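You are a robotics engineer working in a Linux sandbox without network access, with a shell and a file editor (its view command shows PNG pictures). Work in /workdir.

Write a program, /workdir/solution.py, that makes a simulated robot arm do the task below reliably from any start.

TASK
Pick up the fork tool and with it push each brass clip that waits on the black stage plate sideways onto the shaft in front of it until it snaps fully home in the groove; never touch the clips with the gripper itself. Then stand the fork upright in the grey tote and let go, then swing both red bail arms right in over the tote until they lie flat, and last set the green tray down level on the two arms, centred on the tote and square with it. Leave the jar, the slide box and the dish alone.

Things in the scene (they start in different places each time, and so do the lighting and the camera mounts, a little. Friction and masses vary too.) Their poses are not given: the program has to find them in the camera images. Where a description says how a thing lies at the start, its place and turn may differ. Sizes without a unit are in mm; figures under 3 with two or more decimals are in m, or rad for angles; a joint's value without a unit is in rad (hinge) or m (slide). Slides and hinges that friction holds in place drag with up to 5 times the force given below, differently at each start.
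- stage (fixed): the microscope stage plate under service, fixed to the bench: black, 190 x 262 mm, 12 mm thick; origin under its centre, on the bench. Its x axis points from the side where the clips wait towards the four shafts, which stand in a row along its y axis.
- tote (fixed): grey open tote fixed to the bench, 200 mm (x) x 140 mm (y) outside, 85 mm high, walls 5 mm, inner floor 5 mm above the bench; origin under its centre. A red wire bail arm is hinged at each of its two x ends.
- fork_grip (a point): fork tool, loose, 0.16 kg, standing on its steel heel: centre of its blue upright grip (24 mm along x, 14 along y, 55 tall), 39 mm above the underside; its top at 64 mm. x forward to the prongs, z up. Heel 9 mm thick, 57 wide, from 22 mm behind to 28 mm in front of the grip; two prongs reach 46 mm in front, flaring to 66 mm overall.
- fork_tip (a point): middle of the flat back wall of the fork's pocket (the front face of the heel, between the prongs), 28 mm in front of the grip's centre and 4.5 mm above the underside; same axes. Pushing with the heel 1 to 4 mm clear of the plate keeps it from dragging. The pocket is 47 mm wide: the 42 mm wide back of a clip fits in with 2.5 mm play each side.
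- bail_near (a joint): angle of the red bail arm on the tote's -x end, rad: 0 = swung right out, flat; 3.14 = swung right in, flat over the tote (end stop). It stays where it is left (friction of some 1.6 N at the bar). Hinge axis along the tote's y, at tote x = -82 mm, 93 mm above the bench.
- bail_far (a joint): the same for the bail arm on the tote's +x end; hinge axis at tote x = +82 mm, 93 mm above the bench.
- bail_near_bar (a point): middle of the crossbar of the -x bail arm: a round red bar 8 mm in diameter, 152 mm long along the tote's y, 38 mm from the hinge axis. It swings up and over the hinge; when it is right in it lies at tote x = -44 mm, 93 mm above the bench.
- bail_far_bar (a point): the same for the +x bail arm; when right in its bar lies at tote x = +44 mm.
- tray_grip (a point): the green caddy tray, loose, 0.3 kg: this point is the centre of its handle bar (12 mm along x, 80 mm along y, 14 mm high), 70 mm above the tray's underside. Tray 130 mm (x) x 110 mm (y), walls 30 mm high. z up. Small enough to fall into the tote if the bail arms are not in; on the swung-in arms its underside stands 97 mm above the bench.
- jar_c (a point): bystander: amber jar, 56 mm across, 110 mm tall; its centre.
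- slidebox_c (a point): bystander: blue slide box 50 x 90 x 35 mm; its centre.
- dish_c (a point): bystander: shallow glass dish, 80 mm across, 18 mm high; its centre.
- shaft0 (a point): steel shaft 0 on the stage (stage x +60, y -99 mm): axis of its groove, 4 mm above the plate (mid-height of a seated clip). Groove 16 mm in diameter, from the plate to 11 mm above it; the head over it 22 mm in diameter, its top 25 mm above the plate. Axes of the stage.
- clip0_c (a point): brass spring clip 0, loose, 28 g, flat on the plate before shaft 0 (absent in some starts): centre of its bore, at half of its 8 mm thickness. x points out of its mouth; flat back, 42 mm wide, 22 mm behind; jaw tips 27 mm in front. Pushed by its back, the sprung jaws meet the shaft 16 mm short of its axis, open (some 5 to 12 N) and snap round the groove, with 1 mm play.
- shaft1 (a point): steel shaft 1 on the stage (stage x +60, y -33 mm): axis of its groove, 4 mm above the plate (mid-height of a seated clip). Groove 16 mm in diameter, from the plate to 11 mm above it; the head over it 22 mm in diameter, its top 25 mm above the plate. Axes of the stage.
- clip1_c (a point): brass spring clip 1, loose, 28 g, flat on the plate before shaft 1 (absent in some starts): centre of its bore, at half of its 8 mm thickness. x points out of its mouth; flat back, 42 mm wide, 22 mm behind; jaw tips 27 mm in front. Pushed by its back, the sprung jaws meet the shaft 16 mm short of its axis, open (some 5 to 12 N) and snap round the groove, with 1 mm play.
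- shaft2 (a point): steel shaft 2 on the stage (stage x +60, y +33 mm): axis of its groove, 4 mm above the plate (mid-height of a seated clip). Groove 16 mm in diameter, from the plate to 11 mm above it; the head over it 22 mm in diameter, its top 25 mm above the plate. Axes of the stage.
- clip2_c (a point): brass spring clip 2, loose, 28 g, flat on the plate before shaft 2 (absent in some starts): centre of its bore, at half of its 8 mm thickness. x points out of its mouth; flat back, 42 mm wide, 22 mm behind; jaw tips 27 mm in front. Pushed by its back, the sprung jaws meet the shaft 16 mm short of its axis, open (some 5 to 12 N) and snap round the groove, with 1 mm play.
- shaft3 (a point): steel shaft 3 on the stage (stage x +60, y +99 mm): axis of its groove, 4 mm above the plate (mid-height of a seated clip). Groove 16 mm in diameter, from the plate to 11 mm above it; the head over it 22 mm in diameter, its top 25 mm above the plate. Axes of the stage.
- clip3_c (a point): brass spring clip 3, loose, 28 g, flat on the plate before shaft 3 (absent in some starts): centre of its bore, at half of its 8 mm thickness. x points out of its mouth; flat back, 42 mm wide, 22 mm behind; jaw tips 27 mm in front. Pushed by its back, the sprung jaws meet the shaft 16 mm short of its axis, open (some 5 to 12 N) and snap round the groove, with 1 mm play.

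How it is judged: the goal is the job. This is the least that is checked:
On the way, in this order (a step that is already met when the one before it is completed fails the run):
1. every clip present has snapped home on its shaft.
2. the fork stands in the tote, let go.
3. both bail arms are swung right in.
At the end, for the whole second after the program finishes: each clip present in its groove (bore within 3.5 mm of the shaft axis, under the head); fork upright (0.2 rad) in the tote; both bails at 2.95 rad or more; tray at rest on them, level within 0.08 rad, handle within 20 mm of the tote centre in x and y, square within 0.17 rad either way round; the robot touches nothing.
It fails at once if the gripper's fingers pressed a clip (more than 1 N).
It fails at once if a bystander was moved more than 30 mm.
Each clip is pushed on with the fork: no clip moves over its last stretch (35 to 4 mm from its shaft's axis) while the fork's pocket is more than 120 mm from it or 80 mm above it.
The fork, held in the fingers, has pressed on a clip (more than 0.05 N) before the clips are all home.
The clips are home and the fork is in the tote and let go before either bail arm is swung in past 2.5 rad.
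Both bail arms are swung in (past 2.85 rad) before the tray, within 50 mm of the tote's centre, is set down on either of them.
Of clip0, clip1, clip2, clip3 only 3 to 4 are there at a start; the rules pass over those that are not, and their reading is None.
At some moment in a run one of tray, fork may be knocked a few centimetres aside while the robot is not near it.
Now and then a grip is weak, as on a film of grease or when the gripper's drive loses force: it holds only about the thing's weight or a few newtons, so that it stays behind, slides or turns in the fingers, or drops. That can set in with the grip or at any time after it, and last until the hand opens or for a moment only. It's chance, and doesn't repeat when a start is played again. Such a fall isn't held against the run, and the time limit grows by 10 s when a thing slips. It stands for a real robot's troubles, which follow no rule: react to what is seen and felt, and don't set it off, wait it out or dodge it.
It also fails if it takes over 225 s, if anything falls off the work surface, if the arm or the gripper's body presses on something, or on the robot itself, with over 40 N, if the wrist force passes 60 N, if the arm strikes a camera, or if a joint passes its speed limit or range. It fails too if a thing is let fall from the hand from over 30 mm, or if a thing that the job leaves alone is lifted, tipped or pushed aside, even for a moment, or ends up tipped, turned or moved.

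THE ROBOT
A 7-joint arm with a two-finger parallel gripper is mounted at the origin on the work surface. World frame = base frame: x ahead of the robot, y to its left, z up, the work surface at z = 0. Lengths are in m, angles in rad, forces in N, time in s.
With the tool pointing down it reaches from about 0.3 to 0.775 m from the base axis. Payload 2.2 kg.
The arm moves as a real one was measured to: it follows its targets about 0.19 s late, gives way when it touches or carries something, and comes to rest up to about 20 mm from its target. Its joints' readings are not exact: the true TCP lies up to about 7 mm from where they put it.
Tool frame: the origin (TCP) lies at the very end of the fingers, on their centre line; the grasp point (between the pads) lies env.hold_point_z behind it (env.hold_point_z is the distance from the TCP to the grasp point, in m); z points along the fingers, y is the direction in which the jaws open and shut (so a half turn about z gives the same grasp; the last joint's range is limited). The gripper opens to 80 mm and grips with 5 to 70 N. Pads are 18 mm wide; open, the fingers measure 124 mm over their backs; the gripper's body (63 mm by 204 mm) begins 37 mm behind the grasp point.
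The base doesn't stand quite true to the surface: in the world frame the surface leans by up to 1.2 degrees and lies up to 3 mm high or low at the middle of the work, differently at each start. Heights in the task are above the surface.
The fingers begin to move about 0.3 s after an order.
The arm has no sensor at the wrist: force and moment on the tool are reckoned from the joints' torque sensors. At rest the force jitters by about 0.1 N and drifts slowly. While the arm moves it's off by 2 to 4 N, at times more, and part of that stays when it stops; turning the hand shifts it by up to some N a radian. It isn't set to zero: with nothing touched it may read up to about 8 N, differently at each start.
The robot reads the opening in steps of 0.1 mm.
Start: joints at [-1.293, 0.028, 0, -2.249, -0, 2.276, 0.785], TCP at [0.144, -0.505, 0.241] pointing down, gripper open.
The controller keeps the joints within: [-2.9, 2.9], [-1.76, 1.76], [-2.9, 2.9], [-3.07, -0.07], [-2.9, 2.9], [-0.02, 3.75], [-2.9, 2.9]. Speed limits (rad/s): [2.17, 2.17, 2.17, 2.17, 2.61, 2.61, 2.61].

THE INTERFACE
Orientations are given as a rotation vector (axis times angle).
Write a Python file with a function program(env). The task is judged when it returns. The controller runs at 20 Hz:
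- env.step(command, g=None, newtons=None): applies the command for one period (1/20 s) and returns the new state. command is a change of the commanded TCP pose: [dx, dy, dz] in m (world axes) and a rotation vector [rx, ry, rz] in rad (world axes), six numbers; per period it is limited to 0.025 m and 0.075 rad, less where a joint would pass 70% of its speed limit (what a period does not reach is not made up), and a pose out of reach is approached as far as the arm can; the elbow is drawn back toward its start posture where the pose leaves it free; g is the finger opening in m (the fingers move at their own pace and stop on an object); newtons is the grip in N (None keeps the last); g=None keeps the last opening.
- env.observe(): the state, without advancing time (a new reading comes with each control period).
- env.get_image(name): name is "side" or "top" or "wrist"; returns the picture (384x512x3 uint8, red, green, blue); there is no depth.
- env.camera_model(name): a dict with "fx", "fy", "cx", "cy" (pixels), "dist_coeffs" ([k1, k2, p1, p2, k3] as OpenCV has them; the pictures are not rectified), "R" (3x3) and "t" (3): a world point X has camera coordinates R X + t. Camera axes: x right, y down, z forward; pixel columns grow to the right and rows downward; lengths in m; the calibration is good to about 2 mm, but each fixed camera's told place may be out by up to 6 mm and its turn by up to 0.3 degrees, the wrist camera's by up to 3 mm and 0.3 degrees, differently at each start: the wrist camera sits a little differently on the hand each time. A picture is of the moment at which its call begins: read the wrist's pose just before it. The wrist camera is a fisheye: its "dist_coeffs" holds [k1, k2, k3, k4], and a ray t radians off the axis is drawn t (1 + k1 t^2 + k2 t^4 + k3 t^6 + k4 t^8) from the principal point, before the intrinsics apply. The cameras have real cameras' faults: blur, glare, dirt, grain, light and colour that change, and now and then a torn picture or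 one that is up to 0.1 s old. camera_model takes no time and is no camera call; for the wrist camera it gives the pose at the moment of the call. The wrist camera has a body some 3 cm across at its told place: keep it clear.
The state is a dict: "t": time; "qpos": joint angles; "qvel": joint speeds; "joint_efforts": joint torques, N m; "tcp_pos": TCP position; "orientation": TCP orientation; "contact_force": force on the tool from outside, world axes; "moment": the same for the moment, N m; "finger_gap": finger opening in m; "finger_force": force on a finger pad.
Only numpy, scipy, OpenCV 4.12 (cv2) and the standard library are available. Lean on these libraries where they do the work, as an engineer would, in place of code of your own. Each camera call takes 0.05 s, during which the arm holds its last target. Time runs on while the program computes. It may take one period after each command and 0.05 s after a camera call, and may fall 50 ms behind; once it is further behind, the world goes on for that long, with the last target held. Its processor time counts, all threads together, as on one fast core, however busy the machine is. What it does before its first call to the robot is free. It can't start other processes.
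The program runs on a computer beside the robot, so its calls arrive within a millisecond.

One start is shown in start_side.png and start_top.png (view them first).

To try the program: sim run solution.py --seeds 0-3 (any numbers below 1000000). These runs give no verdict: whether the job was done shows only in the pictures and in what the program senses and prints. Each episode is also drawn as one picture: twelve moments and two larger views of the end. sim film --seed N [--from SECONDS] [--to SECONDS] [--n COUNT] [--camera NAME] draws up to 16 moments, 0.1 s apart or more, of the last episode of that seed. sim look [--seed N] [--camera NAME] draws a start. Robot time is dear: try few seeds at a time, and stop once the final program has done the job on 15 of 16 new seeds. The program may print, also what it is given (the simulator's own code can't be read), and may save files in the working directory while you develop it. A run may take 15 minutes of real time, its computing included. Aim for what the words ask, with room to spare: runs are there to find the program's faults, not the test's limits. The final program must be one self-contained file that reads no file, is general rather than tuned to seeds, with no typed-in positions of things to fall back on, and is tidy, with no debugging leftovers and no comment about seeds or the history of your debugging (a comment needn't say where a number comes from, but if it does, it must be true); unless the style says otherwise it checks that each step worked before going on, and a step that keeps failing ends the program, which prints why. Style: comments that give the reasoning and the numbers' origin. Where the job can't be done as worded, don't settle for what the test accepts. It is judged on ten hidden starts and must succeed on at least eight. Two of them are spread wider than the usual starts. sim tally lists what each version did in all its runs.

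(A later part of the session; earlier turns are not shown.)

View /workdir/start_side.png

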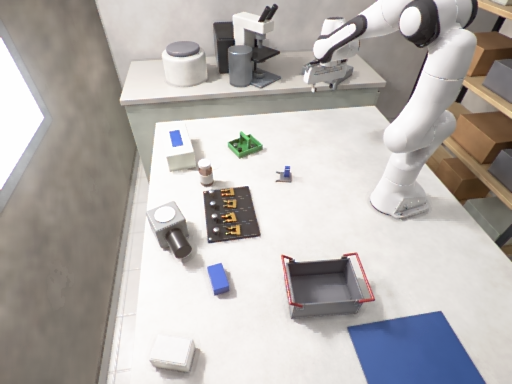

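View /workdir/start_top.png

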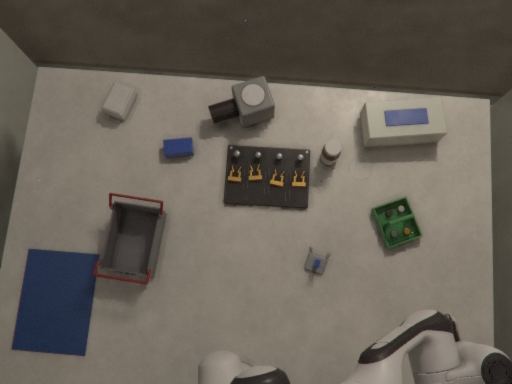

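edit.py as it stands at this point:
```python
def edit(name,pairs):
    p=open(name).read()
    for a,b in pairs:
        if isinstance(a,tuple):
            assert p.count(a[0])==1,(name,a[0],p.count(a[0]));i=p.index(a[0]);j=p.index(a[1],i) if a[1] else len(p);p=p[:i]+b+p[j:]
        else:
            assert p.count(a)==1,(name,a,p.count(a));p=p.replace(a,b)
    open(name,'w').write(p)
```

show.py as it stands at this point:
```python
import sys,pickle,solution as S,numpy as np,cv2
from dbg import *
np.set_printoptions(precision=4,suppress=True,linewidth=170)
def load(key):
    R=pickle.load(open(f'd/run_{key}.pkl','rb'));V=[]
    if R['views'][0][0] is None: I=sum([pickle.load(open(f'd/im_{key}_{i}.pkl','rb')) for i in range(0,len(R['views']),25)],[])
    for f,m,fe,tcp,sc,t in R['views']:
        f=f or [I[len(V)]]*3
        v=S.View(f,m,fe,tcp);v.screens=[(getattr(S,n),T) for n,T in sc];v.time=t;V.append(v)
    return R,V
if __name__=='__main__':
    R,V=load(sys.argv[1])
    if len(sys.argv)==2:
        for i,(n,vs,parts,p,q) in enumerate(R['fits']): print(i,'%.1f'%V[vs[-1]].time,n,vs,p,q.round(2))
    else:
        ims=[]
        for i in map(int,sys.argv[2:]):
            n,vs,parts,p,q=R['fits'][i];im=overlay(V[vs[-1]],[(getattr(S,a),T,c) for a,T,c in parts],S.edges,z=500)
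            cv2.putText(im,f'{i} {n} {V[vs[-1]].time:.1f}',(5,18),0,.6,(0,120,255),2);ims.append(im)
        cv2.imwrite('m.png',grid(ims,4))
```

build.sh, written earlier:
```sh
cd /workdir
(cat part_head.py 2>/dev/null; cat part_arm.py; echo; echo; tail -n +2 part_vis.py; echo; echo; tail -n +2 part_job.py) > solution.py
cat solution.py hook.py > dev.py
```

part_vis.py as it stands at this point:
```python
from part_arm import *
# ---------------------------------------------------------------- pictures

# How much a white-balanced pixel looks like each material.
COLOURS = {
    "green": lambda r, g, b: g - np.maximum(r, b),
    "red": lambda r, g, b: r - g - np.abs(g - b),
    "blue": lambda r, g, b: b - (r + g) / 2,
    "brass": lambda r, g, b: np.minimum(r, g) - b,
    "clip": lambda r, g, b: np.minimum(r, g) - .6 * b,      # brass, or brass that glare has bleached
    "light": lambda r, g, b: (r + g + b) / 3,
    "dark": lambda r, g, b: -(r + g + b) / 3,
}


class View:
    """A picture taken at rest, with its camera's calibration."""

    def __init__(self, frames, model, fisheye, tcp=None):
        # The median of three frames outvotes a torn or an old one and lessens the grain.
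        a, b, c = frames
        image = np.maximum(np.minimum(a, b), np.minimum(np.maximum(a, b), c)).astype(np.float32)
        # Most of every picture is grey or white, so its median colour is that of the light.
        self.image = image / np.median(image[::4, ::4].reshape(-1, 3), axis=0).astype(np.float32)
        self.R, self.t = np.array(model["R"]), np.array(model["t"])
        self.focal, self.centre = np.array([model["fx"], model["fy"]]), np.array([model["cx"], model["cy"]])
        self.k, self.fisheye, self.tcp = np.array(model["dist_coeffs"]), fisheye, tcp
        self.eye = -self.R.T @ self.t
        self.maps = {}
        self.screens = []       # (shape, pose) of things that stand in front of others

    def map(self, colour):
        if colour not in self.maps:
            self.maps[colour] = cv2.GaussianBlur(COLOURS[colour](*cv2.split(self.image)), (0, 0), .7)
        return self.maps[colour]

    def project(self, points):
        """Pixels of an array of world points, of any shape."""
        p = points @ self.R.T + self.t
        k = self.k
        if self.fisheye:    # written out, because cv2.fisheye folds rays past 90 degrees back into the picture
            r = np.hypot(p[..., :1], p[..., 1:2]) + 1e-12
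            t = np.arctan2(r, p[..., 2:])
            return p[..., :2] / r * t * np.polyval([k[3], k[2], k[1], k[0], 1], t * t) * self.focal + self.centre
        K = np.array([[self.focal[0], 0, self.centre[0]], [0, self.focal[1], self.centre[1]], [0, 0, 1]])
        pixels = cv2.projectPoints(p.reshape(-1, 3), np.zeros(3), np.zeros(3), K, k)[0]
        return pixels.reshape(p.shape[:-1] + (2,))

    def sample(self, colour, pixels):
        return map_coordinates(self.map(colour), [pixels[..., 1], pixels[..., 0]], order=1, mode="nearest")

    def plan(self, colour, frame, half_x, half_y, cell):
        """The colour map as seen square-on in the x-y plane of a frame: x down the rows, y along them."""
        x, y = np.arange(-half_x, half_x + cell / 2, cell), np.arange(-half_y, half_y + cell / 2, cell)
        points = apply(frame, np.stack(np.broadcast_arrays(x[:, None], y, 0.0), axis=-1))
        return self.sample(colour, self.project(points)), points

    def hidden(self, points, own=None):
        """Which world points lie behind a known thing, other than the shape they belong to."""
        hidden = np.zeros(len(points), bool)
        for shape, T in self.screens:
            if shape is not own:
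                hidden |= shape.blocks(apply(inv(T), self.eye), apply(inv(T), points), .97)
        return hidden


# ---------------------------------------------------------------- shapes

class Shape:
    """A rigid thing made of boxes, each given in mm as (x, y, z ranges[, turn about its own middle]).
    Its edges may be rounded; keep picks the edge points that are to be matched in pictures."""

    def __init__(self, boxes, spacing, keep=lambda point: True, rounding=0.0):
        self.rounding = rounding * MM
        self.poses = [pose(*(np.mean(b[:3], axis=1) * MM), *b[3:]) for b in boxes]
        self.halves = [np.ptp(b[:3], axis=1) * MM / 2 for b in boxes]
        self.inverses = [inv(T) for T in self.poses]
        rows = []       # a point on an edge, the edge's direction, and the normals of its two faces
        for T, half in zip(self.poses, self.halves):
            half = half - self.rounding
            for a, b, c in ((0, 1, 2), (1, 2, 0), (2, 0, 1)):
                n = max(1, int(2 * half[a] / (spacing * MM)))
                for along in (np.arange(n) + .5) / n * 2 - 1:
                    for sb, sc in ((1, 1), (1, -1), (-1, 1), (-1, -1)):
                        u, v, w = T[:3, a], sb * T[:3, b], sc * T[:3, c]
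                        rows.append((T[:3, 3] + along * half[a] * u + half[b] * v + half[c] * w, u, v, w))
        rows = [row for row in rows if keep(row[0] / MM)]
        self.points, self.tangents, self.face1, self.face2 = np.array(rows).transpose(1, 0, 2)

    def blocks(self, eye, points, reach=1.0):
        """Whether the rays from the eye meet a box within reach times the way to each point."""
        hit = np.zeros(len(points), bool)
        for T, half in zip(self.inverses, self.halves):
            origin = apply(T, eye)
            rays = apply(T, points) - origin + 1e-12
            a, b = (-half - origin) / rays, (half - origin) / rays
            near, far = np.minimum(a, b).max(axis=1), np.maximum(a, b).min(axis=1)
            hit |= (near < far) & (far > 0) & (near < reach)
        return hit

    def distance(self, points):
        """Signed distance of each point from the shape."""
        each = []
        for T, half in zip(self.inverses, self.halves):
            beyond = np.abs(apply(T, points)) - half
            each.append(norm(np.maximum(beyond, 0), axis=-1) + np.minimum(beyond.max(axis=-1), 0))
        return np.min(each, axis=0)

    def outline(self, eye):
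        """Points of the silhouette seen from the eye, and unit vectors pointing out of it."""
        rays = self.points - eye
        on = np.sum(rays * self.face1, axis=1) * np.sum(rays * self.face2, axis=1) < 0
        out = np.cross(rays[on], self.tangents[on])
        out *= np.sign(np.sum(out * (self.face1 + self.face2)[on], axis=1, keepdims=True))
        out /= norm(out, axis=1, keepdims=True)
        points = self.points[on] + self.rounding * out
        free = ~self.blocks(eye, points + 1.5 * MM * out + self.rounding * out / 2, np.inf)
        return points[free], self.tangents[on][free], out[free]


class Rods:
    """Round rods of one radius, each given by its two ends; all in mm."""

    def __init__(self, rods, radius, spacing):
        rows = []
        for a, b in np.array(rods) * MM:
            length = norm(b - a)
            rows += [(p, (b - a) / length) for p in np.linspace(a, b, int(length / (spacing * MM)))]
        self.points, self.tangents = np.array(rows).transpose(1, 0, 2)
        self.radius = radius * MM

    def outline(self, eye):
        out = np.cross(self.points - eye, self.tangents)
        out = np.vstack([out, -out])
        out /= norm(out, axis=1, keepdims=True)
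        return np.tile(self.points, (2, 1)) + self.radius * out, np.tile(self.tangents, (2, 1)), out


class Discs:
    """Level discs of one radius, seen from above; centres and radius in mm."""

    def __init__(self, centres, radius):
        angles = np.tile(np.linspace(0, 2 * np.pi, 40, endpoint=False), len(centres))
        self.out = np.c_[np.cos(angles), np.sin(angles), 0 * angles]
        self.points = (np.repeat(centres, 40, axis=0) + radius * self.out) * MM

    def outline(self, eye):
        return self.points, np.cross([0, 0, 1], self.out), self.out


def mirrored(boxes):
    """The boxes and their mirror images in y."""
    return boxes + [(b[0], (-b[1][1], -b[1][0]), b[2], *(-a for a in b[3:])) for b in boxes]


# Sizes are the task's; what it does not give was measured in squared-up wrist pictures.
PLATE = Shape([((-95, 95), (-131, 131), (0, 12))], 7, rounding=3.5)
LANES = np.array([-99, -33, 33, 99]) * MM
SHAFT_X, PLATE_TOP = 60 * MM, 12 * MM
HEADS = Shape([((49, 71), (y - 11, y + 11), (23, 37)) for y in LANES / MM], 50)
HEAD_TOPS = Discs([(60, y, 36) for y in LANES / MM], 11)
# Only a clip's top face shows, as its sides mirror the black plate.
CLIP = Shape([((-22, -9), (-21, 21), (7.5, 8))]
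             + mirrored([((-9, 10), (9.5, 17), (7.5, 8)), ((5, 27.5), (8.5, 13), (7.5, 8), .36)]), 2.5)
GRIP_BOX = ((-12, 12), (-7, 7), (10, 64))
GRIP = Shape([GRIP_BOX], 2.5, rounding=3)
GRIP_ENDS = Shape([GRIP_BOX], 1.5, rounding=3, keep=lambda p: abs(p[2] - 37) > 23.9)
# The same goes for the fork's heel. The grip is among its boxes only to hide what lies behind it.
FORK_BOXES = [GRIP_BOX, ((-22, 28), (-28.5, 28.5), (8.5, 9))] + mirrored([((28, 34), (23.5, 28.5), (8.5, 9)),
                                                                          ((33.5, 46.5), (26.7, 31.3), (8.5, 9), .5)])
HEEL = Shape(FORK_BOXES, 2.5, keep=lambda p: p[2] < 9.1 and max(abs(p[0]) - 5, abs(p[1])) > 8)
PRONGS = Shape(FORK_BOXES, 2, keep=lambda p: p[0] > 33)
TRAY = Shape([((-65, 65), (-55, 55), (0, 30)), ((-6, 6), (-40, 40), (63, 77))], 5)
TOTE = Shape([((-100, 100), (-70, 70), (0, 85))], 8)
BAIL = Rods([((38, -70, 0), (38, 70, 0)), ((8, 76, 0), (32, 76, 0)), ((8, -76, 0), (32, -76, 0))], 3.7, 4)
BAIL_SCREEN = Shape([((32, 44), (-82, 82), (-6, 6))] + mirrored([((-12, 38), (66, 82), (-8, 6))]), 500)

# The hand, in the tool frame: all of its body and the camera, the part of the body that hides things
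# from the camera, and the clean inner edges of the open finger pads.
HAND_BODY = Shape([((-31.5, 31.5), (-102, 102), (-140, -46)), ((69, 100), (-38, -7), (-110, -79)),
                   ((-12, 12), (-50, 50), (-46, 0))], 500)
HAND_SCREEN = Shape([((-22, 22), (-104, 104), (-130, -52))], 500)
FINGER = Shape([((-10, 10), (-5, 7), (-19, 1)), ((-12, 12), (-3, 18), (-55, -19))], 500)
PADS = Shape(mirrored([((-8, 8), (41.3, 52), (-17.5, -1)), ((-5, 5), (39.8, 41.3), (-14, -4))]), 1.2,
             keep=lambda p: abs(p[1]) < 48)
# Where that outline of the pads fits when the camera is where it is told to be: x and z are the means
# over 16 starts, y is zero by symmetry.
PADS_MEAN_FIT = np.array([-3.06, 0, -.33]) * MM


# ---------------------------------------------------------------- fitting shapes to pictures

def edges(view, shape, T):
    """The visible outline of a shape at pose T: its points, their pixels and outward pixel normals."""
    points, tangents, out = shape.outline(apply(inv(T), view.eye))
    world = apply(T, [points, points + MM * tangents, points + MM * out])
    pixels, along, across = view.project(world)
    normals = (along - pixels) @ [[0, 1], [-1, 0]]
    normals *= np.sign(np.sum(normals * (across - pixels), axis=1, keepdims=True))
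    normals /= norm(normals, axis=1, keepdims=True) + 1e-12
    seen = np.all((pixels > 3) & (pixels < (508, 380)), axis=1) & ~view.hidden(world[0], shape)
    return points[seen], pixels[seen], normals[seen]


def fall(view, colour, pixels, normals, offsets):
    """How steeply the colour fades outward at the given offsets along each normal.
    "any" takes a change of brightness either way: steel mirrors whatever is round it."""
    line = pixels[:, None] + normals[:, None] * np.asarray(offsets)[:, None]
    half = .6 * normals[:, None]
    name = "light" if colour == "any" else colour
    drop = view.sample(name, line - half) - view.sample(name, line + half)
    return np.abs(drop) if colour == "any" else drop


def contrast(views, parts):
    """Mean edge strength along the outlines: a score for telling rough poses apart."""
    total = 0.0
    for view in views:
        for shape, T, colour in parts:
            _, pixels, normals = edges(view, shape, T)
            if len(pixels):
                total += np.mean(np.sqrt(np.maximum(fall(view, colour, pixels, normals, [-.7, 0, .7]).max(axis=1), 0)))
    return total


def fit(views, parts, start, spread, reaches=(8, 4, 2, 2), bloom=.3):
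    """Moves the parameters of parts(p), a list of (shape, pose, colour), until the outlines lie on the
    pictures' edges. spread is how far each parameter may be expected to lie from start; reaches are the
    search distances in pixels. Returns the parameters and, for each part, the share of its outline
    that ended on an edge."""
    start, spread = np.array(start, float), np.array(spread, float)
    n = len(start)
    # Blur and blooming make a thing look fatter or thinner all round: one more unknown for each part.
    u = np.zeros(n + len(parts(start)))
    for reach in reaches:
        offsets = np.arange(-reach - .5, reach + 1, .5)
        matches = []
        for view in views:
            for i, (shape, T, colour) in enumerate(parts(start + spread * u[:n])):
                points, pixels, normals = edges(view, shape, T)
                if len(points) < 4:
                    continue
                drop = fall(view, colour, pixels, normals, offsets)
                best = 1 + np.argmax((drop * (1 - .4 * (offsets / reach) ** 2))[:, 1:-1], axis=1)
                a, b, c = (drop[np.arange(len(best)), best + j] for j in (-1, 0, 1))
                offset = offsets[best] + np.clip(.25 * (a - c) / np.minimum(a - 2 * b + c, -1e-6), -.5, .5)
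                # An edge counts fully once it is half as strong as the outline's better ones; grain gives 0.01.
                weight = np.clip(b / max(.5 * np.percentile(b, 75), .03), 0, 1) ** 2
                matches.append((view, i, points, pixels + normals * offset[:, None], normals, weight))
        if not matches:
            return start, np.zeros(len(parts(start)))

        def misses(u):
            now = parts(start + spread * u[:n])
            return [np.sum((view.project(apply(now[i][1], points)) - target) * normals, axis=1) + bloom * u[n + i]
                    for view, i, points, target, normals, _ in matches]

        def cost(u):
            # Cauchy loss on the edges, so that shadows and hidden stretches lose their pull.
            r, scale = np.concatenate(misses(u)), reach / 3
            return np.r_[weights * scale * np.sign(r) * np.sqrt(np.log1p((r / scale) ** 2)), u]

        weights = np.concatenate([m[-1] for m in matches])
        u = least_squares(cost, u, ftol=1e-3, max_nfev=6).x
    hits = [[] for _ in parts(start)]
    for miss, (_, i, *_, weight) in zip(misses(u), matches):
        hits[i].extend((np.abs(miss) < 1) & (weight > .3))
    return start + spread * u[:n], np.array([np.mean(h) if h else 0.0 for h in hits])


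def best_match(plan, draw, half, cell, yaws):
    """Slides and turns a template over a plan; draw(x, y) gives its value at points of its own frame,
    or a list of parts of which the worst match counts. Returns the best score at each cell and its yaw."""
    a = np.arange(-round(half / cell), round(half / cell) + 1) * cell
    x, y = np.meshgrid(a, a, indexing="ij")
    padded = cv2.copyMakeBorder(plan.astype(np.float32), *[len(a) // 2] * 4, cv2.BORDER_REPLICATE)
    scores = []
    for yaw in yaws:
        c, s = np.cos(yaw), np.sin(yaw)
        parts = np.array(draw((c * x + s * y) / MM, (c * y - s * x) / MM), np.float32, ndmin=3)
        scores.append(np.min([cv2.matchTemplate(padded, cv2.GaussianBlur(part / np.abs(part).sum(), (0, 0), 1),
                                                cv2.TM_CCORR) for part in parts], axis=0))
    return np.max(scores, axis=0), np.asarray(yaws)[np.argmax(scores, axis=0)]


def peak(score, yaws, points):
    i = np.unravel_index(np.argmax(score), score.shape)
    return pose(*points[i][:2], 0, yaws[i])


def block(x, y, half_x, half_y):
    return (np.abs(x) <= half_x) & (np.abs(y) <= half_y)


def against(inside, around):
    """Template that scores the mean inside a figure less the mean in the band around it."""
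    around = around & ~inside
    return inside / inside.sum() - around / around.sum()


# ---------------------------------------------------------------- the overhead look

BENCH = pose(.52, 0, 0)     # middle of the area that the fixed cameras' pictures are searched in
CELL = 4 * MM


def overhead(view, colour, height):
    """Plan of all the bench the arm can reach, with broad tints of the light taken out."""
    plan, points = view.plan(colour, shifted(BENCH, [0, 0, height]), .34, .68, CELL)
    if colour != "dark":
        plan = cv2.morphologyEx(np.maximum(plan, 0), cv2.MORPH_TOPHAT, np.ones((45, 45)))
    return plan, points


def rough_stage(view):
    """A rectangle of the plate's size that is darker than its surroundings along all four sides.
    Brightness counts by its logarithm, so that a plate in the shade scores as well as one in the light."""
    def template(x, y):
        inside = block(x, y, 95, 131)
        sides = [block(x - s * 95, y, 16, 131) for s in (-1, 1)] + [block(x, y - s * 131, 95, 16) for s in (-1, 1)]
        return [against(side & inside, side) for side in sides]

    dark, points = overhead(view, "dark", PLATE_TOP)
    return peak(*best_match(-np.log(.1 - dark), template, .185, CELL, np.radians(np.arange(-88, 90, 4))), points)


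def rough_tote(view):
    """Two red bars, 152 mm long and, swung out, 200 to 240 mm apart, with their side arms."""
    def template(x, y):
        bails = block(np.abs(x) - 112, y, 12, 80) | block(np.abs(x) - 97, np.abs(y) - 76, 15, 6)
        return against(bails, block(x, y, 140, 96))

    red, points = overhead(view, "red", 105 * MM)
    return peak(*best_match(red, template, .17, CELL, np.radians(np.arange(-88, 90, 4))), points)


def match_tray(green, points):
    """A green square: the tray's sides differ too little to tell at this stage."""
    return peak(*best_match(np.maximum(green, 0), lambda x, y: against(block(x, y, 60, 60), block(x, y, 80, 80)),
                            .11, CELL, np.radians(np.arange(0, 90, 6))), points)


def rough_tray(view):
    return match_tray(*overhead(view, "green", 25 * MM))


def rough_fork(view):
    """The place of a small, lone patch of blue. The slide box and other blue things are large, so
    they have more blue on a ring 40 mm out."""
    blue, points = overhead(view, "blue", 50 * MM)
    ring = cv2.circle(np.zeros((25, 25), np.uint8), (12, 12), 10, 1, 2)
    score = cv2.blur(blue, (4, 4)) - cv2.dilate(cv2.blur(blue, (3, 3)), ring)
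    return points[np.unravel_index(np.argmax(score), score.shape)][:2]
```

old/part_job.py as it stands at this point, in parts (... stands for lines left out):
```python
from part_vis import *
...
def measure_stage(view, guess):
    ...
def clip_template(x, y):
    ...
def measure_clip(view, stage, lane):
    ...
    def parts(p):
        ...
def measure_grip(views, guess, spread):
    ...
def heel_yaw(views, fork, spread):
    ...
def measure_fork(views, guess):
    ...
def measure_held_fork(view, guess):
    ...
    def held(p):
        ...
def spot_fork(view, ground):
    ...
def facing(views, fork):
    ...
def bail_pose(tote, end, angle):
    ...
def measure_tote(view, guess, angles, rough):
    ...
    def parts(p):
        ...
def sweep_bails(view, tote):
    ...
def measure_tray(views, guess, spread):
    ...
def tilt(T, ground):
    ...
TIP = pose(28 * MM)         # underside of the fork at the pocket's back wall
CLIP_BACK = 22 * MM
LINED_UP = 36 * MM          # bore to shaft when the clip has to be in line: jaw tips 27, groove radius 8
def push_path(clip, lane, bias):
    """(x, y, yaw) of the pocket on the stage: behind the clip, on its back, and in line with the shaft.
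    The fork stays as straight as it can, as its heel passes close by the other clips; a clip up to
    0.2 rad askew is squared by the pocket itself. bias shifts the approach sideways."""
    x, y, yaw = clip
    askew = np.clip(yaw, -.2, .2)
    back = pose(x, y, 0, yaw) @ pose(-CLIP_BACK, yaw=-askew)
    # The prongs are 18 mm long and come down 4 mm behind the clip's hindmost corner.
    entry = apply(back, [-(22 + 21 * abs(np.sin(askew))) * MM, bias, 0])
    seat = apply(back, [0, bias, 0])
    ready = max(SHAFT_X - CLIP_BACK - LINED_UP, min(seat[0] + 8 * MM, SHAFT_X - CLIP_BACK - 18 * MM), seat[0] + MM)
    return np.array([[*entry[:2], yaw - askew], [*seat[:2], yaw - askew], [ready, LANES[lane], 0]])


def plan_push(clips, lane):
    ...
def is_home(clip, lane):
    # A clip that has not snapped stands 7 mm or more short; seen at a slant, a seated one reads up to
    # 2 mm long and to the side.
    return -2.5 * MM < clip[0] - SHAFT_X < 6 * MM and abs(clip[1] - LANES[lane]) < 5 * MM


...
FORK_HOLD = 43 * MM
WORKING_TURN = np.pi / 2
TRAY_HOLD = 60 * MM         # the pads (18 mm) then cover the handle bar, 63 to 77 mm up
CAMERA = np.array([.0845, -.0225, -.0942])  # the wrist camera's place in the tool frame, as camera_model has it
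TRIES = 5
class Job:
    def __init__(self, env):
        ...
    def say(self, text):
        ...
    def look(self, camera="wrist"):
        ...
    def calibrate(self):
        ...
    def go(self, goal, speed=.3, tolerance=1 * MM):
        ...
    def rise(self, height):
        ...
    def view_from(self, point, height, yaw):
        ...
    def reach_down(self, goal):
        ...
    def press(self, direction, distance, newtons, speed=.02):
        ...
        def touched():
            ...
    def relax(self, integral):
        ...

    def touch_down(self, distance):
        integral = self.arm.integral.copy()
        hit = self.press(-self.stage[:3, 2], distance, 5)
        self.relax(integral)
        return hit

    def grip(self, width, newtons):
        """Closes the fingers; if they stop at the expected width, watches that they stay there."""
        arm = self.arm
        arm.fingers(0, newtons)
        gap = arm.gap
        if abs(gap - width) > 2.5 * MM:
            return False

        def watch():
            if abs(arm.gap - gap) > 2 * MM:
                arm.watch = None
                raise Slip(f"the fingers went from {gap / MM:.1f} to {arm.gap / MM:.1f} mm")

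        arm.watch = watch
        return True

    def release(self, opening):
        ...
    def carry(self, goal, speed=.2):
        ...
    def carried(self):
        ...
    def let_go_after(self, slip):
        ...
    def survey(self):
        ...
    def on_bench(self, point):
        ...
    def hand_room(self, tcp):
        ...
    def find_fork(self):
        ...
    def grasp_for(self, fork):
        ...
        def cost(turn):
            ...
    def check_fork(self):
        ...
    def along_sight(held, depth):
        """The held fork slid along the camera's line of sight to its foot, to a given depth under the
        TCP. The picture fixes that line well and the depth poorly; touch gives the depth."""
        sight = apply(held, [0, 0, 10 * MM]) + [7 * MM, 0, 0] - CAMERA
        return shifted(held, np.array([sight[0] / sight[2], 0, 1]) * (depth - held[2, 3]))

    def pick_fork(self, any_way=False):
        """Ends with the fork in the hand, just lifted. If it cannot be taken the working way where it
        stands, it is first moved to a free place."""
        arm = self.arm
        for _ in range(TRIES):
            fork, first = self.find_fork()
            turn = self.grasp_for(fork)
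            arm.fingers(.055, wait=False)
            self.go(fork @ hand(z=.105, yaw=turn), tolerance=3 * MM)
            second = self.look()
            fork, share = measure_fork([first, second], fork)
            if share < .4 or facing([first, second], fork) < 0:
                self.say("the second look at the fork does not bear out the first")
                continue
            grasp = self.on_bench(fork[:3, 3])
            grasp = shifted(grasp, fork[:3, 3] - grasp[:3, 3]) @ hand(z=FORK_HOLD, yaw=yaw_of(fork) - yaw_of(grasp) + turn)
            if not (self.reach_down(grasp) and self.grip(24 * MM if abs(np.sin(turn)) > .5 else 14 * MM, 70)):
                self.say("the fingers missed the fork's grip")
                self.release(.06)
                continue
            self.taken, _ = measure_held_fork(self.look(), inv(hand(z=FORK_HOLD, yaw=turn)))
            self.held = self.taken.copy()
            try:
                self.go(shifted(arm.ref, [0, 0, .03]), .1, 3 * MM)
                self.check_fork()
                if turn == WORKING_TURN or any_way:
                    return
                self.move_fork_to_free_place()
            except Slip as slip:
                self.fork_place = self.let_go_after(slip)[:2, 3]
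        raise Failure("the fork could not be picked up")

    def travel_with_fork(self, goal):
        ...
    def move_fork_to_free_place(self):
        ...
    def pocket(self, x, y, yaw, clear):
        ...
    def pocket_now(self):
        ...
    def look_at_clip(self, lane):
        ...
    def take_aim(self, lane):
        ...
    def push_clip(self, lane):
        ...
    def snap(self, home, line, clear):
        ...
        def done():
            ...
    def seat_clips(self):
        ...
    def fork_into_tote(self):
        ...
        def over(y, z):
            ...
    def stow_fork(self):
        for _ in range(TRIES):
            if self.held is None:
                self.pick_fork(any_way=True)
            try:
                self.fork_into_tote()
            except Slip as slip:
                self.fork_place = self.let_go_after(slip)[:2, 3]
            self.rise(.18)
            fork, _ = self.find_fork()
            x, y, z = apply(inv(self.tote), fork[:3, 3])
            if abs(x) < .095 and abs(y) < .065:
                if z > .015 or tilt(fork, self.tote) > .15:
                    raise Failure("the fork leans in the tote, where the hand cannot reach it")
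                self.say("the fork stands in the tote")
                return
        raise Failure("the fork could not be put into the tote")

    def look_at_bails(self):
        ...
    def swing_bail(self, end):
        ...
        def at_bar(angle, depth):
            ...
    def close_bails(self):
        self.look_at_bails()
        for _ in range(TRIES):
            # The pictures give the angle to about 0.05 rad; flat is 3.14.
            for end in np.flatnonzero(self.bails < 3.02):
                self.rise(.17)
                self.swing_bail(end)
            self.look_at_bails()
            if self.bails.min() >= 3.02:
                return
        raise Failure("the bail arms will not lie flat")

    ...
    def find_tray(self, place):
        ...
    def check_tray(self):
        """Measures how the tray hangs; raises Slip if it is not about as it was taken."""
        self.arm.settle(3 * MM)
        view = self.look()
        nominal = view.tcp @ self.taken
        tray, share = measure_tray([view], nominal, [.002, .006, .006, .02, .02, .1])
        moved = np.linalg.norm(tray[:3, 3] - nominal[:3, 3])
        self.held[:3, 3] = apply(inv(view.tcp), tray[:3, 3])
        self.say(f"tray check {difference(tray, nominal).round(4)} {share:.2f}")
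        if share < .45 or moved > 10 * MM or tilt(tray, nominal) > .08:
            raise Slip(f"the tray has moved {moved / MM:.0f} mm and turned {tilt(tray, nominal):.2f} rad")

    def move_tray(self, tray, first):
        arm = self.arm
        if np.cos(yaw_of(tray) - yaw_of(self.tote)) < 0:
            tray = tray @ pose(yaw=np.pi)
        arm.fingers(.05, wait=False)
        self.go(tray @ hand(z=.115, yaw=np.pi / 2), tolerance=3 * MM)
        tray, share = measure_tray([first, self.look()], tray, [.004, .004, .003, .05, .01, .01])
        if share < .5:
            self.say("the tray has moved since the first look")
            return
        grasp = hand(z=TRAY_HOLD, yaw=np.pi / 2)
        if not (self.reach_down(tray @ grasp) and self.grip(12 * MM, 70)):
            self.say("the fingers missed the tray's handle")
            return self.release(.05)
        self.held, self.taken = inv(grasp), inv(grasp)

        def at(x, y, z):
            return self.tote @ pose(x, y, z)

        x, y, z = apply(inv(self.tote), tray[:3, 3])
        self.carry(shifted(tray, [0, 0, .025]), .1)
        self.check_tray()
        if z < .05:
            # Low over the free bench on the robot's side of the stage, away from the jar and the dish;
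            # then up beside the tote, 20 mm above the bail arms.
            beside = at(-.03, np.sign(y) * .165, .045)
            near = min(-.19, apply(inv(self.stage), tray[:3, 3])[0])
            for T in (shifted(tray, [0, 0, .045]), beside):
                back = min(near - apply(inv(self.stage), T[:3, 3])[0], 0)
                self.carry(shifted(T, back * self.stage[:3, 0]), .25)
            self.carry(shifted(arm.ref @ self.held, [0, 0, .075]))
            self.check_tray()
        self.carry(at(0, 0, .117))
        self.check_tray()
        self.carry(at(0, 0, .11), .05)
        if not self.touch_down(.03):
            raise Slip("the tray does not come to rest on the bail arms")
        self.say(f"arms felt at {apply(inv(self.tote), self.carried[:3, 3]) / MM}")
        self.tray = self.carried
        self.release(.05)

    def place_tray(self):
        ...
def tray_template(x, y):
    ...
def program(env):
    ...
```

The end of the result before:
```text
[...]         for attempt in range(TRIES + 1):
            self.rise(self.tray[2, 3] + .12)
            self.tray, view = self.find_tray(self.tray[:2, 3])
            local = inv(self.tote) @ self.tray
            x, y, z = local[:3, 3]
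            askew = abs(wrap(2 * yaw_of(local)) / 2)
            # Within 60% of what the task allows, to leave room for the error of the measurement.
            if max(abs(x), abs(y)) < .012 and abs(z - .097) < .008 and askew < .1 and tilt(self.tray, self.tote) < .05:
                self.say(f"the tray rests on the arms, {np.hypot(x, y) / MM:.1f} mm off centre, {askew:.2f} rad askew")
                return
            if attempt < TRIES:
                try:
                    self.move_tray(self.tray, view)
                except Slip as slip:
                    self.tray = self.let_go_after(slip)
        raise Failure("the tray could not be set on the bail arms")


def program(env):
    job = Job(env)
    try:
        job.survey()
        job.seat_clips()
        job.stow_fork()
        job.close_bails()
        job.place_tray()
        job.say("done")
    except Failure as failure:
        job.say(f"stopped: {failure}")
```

```bash
cd /workdir && python3 - <<'E'
from edit import edit
edit('part_vis.py',[
('''    that ended on an edge."""''','''    that ended on an edge: 0.7 to 1 for a thing in plain view, less under glare."""'''),
])
edit('part_job.py',[
('''    ready = max(SHAFT_X - CLIP_BACK - LINED_UP, min(seat[0] + 8 * MM, SHAFT_X - CLIP_BACK - 18 * MM), seat[0] + MM)
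''','''    # A clip that starts further on still gets 8 mm to line up in, short of where its jaws meet the shaft.
    home = SHAFT_X - CLIP_BACK
    ready = max(home - LINED_UP, min(seat[0] + 8 * MM, home - 18 * MM), seat[0] + MM)
'''),
('''    # A clip that has not snapped stands 7 mm or more short; seen at a slant, a seated one reads up to
    # 2 mm long and to the side.
''','''    # The task allows 3.5 mm. A clip can only fail by standing short or by missing the shaft altogether;
    # seen at a slant, a seated one reads up to 2 mm long and 3 mm to the side.
'''),
('''        sight = apply(held, [0, 0, 10 * MM]) + [7 * MM, 0, 0] - CAMERA
''','''        sight = apply(held, [0, 0, 10 * MM]) + [7 * MM, 0, 0] - CAMERA      # to the near edge of the grip's foot
'''),
('''    def grip(self, width, newtons):
        """Closes the fingers; if they stop at the expected width, watches that they stay there."""
        arm = self.arm
        arm.fingers(0, newtons)
''','''    def grip(self, width):
        """Closes the fingers with all their 70 N; if they stop at the expected width, watches that they
        stay there. They shut when the thing drops and are prised open when it turns."""
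        arm = self.arm
        arm.fingers(0, 70)
'''),
('else 14 * MM, 70))','else 14 * MM))'),
('self.grip(12 * MM, 70)','self.grip(12 * MM)'),
('''        """Measures how the tray hangs; raises Slip if it is not about as it was taken."""''',
'''        """Measures how the tray hangs; raises Slip if it has slid half the pads' length or tilts more
        than the task allows."""'''),
('''        if abs(x) < .095 and abs(y) < .065:''','''        if abs(x) < .095 and abs(y) < .065:     # between the walls'''),
('''            # The pictures give the angle to about 0.05 rad; flat is 3.14.
''','''            # Flat is 3.14 and the pictures give the angle to about 0.06 rad; the task asks for 2.95.
'''),
])
E
sh build.sh; cp dev.py dev_turn.py; cat >> dev_turn.py <<'E'
_gf=Job.grasp_for
def _g(self,fork):
    if not hasattr(self,'once'):
        self.once=1;return 0 if fork[1,3]>-.1 else np.pi
    return _gf(self,fork)
Job.grasp_for=_g
def _stop(self,line):raise Failure('enough')
Job.snap=_stop
E
sim run dev_turn.py --seeds 232,227
```

```text
seed 232: ran (50.03 s, 0.83 s of it while the program computed)
  peaks (forces smoothed over 0.04 s; joint_speed as a share of its limit): {'wrist_N': 10.33, 'joint_speed': 0.45}
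  printed:
    key 225981
             measure_clip [  -6.5062 -101.9282   -0.0604] 0.66
             measure_clip [-19.7705  -1.8635  -0.9356] 0.02
             measure_clip [-6.9973 34.4081  0.1609] 0.52
             measure_clip [-11.3502 101.5969   0.126 ] 0.45
             measure_clip [  -6.3126 -100.8695   -0.0607] 0.60
             measure_clip [-15.094  -64.9472   0.6994] 0.01
             measure_clip [-7.2176 35.4201  0.1611] 0.54
             measure_clip [-11.8234 102.7819   0.1239] 0.43
      10.1 s  clips in lanes [0, 2, 3], bail arms at [0.28 0.27] rad
             facing 0.383
             facing 0.673
             measure_creep -0.2 0.003 0.79
      19.6 s  moving the fork to where it can be taken the working way
             facing 0.311
             facing 0.557
      31.8 s  slip: the fingers went from 23.5 to 12.7 mm
             facing 0.410
             facing 0.585
             measure_creep -0.2 0.001 0.50
             measure_creep -0.7 0.015 0.82
             measure_clip [ -6.3409 -97.6738  -0.0598] 0.41
             felt -2.2
             measure_creep -0.0 -0.002 0.79
             measure_clip [  25.2757 -101.6829   -0.0035] 0.39
      48.7 s  stopped: enough
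seed 227: ran (44.93 s, 0.62 s of it while the program computed)
  peaks (forces smoothed over 0.04 s; joint_speed as a share of its limit): {'wrist_N': 10.86, 'joint_speed': 0.72}
  printed:
    key 465270
             measure_clip [   5.3045 -101.0709    0.2043] 0.51
             measure_clip [-11.0524 -36.8038   0.1715] 0.54
             measure_clip [-3.7556 30.8842 -0.129 ] 0.52
             measure_clip [-6.2175 98.0451  0.1308] 0.50
       7.3 s  clips in lanes [0, 1, 2, 3], bail arms at [0.43 0.22] rad
             facing 0.181
             facing 0.328
      17.9 s  slip: the fingers went from 13.5 to 9.6 mm
             facing 0.216
             facing 0.607
             measure_creep -3.8 0.013 0.65
             measure_creep -3.9 0.011 0.59
             measure_clip [  4.4533 -96.6147   0.213 ] 0.55
             measure_clip [-11.1409 -36.9818   0.1811] 0.55
             felt -5.9
             measure_creep -3.3 -0.002 0.59
             measure_clip [  24.2508 -100.802     0.0102] 0.45
      43.6 s  stopped: enough
seed 227 drawn, picture: /workdir/pics/film_130_227.png
seed 232 drawn, picture: /workdir/pics/film_130_232.png
2 run
```

```bash
cd /workdir && cat > t44.py <<'E'
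from show import *
lim=np.array([2.17]*4+[2.61]*3)
for key,t0,t1 in (('225981',30.2,32.2),('465270',16.4,18.4)):
    R,V=load(key)
    for s,ref,cmd,I in [l for l in R['log'] if t0<l[0]['t']<t1][::3]: print('%.2f'%s['t'],np.round(s['tcp_pos'],3),np.round(s['contact_force'],1),round(s['finger_gap']*1e3,1),np.round(s['finger_force'],1))
    Q=np.array([l[0]['qvel'] for l in R['log']])/lim;i,j=np.unravel_index(abs(Q).argmax(),Q.shape)
    for s,ref,cmd,I in R['log'][i-8:i+6]: print('   %.2f'%s['t'],np.round(s['qvel']/lim,2),np.round(s['qpos'],2),'%.2f %.2f'%(S.yaw_of(ref),S.yaw_of(cmd)))
E
python3 t44.py
```

```text
30.23 [0.358 0.001 0.043] [ 4.9 -2.5 -0.8] 55.0 0.0
30.38 [0.358 0.001 0.043] [ 4.7 -2.5 -0.6] 55.0 0.0
30.53 [0.358 0.001 0.043] [ 4.8 -2.5 -0.4] 55.0 0.0
30.68 [0.358 0.001 0.043] [ 4.8 -2.6 -0.6] 55.0 0.0
30.83 [0.358 0.001 0.043] [ 5.2 -2.6 -0.4] 44.1 0.0
30.98 [0.358 0.001 0.043] [ 4.9 -2.5 -0.4] 29.4 0.0
31.13 [0.358 0.001 0.043] [ 4.7 -3.  -0.8] 23.5 69.9
31.43 [0.358 0.001 0.044] [ 4.7 -2.8 -1.1] 24.0 4.5
31.58 [0.358 0.001 0.046] [ 3.8 -2.7 -2.9] 24.0 4.4
31.73 [0.359 0.002 0.059] [ 4.7 -1.  -1.6] 23.9 4.4
31.88 [0.358 0.001 0.072] [ 3.9 -1.2 -0.5] 4.6 0.0
32.03 [0.358 0.001 0.074] [ 5.4 -0.9  1. ] 0.4 0.0
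32.18 [0.355 0.001 0.067] [ 4.1 -1.7 -1.1] 0.4 0.0
   12.48 [ 0.04  0.03 -0.    0.   -0.    0.02  0.18] [ 0.   -0.    0.14 -2.57 -0.    2.57 -0.49] 1.43 1.29
   12.53 [ 0.03  0.03 -0.01  0.   -0.    0.02  0.22] [ 0.    0.    0.14 -2.57 -0.    2.57 -0.46] 1.41 1.23
   12.58 [ 0.03  0.03 -0.01 -0.   -0.    0.02  0.29] [ 0.01  0.01  0.14 -2.57 -0.    2.57 -0.43] 1.38 1.18
   12.63 [ 0.03  0.02 -0.01 -0.    0.    0.03  0.35] [ 0.01  0.01  0.14 -2.57 -0.    2.57 -0.39] 1.34 1.15
   12.68 [ 0.03  0.03 -0.01 -0.01  0.    0.03  0.36] [ 0.01  0.01  0.14 -2.57 -0.    2.58 -0.34] 1.30 1.12
   12.73 [ 0.04  0.03 -0.   -0.   -0.    0.03  0.35] [ 0.02  0.01  0.14 -2.57 -0.    2.58 -0.29] 1.25 1.07
   12.78 [ 0.05  0.03  0.   -0.   -0.01  0.02  0.36] [ 0.02  0.02  0.14 -2.57 -0.    2.59 -0.25] 1.21 1.02
   12.83 [ 0.06  0.03  0.   -0.   -0.02  0.03  0.4 ] [ 0.03  0.02  0.14 -2.57 -0.    2.59 -0.2 ] 1.16 0.97
   12.88 [ 0.06  0.04  0.    0.   -0.04  0.03  0.44] [ 0.04  0.02  0.14 -2.57 -0.01  2.59 -0.14] 1.12 0.92
   12.93 [ 0.06  0.04 -0.    0.   -0.03  0.03  0.44] [ 0.04  0.03  0.14 -2.57 -0.01  2.6  -0.09] 1.07 0.88
   12.98 [ 0.05  0.04 -0.01  0.   -0.02  0.03  0.4 ] [ 0.05  0.03  0.14 -2.57 -0.02  2.6  -0.03] 1.03 0.84
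   13.03 [ 0.05  0.04 -0.01 -0.   -0.01  0.03  0.37] [ 0.05  0.04  0.13 -2.57 -0.02  2.61  0.02] 0.98 0.79
   13.08 [ 0.05  0.04 -0.02 -0.   -0.01  0.02  0.37] [ 0.06  0.04  0.13 -2.57 -0.02  2.61  0.07] 0.94 0.74
   13.13 [ 0.05  0.03 -0.02 -0.   -0.03  0.02  0.39] [ 0.06  0.04  0.13 -2.57 -0.02  2.61  0.12] 0.89 0.70
16.43 [ 0.411 -0.134  0.049] [ 0.1 -3.7  2.7] 55.0 0.0
16.57 [ 0.411 -0.134  0.049] [-0.  -3.7  3.1] 55.0 0.0
16.73 [ 0.411 -0.134  0.049] [ 0.1 -3.7  2.9] 55.0 0.0
16.88 [ 0.411 -0.134  0.049] [-0.1 -3.6  2.9] 44.1 0.0
17.02 [ 0.411 -0.134  0.049] [-0.1 -3.6  3.1] 29.4 0.0
17.18 [ 0.411 -0.134  0.049] [-0.5 -3.2  3. ] 14.3 0.1
17.32 [ 0.411 -0.134  0.049] [-0.5 -3.6  3.2] 13.5 69.9
17.62 [ 0.411 -0.134  0.049] [-0.6 -3.3  2.6] 14.0 3.2
17.77 [ 0.413 -0.133  0.054] [-0.2 -4.1  0.8] 14.0 3.2
17.93 [ 0.414 -0.134  0.066] [ 0.6 -4.2  0.6] 9.6 0.0
18.07 [ 0.413 -0.135  0.075] [ 0.2 -3.4  2. ] 0.4 0.0
18.23 [ 0.41  -0.133  0.067] [ 1.6 -3.5  1.9] 0.4 0.0
18.38 [ 0.412 -0.133  0.065] [ 0.1 -3.   0.7] 0.4 0.0
   19.73 [-0.38 -0.23  0.41 -0.01  0.1  -0.16 -0.07] [-0.68  0.15  0.35 -2.61 -0.09  2.74 -2.85] -2.90 -2.89
   19.77 [-0.33 -0.25  0.35 -0.02  0.08 -0.16 -0.06] [-0.72  0.12  0.39 -2.61 -0.08  2.72 -2.86] -2.90 -2.89
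   19.82 [-0.06 -0.25  0.06 -0.03  0.05 -0.15 -0.04] [-0.75  0.1   0.42 -2.61 -0.07  2.7  -2.87] -2.90 -2.89
   19.88 [ 0.17 -0.22 -0.18 -0.04  0.03 -0.12 -0.02] [-0.74  0.07  0.41 -2.62 -0.07  2.68 -2.87] -2.90 -2.89
   19.93 [ 0.4  -0.17 -0.41 -0.05  0.02 -0.09 -0.02] [-0.71  0.05  0.38 -2.62 -0.06  2.67 -2.87] -2.90 -2.89
   19.98 [ 0.57 -0.13 -0.56 -0.04  0.02 -0.06 -0.01] [-0.66  0.03  0.33 -2.63 -0.06  2.66 -2.88] -2.90 -2.89
   20.02 [ 0.66 -0.09 -0.64 -0.02  0.02 -0.04  0.  ] [-0.59  0.02  0.26 -2.63 -0.06  2.66 -2.88] -2.90 -2.89
   20.07 [ 0.71 -0.05 -0.68 -0.01  0.01 -0.04  0.  ] [-0.51  0.01  0.19 -2.63 -0.05  2.65 -2.88] -2.90 -2.89
   20.12 [ 0.72 -0.03 -0.7  -0.    0.01 -0.03  0.  ] [-0.44  0.01  0.11 -2.63 -0.05  2.65 -2.88] -2.90 -2.89
   20.18 [ 0.71 -0.02 -0.7   0.    0.   -0.03  0.  ] [-0.36  0.01  0.04 -2.63 -0.05  2.64 -2.88] -2.90 -2.89
   20.23 [ 0.64 -0.02 -0.64  0.    0.   -0.03  0.  ] [-0.28  0.   -0.04 -2.63 -0.05  2.64 -2.88] -2.90 -2.90
   20.27 [ 0.46 -0.03 -0.46  0.    0.01 -0.03  0.  ] [-0.22 -0.   -0.1  -2.63 -0.05  2.63 -2.88] -2.90 -2.89
   20.32 [ 0.32 -0.02 -0.31  0.01  0.03 -0.01  0.  ] [-0.18 -0.   -0.14 -2.63 -0.05  2.63 -2.88] -2.90 -2.92
   20.38 [ 0.2   0.02 -0.14  0.06  0.06 -0.02  0.  ] [-0.15 -0.   -0.16 -2.63 -0.05  2.63 -2.88] -2.90 -2.91
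```

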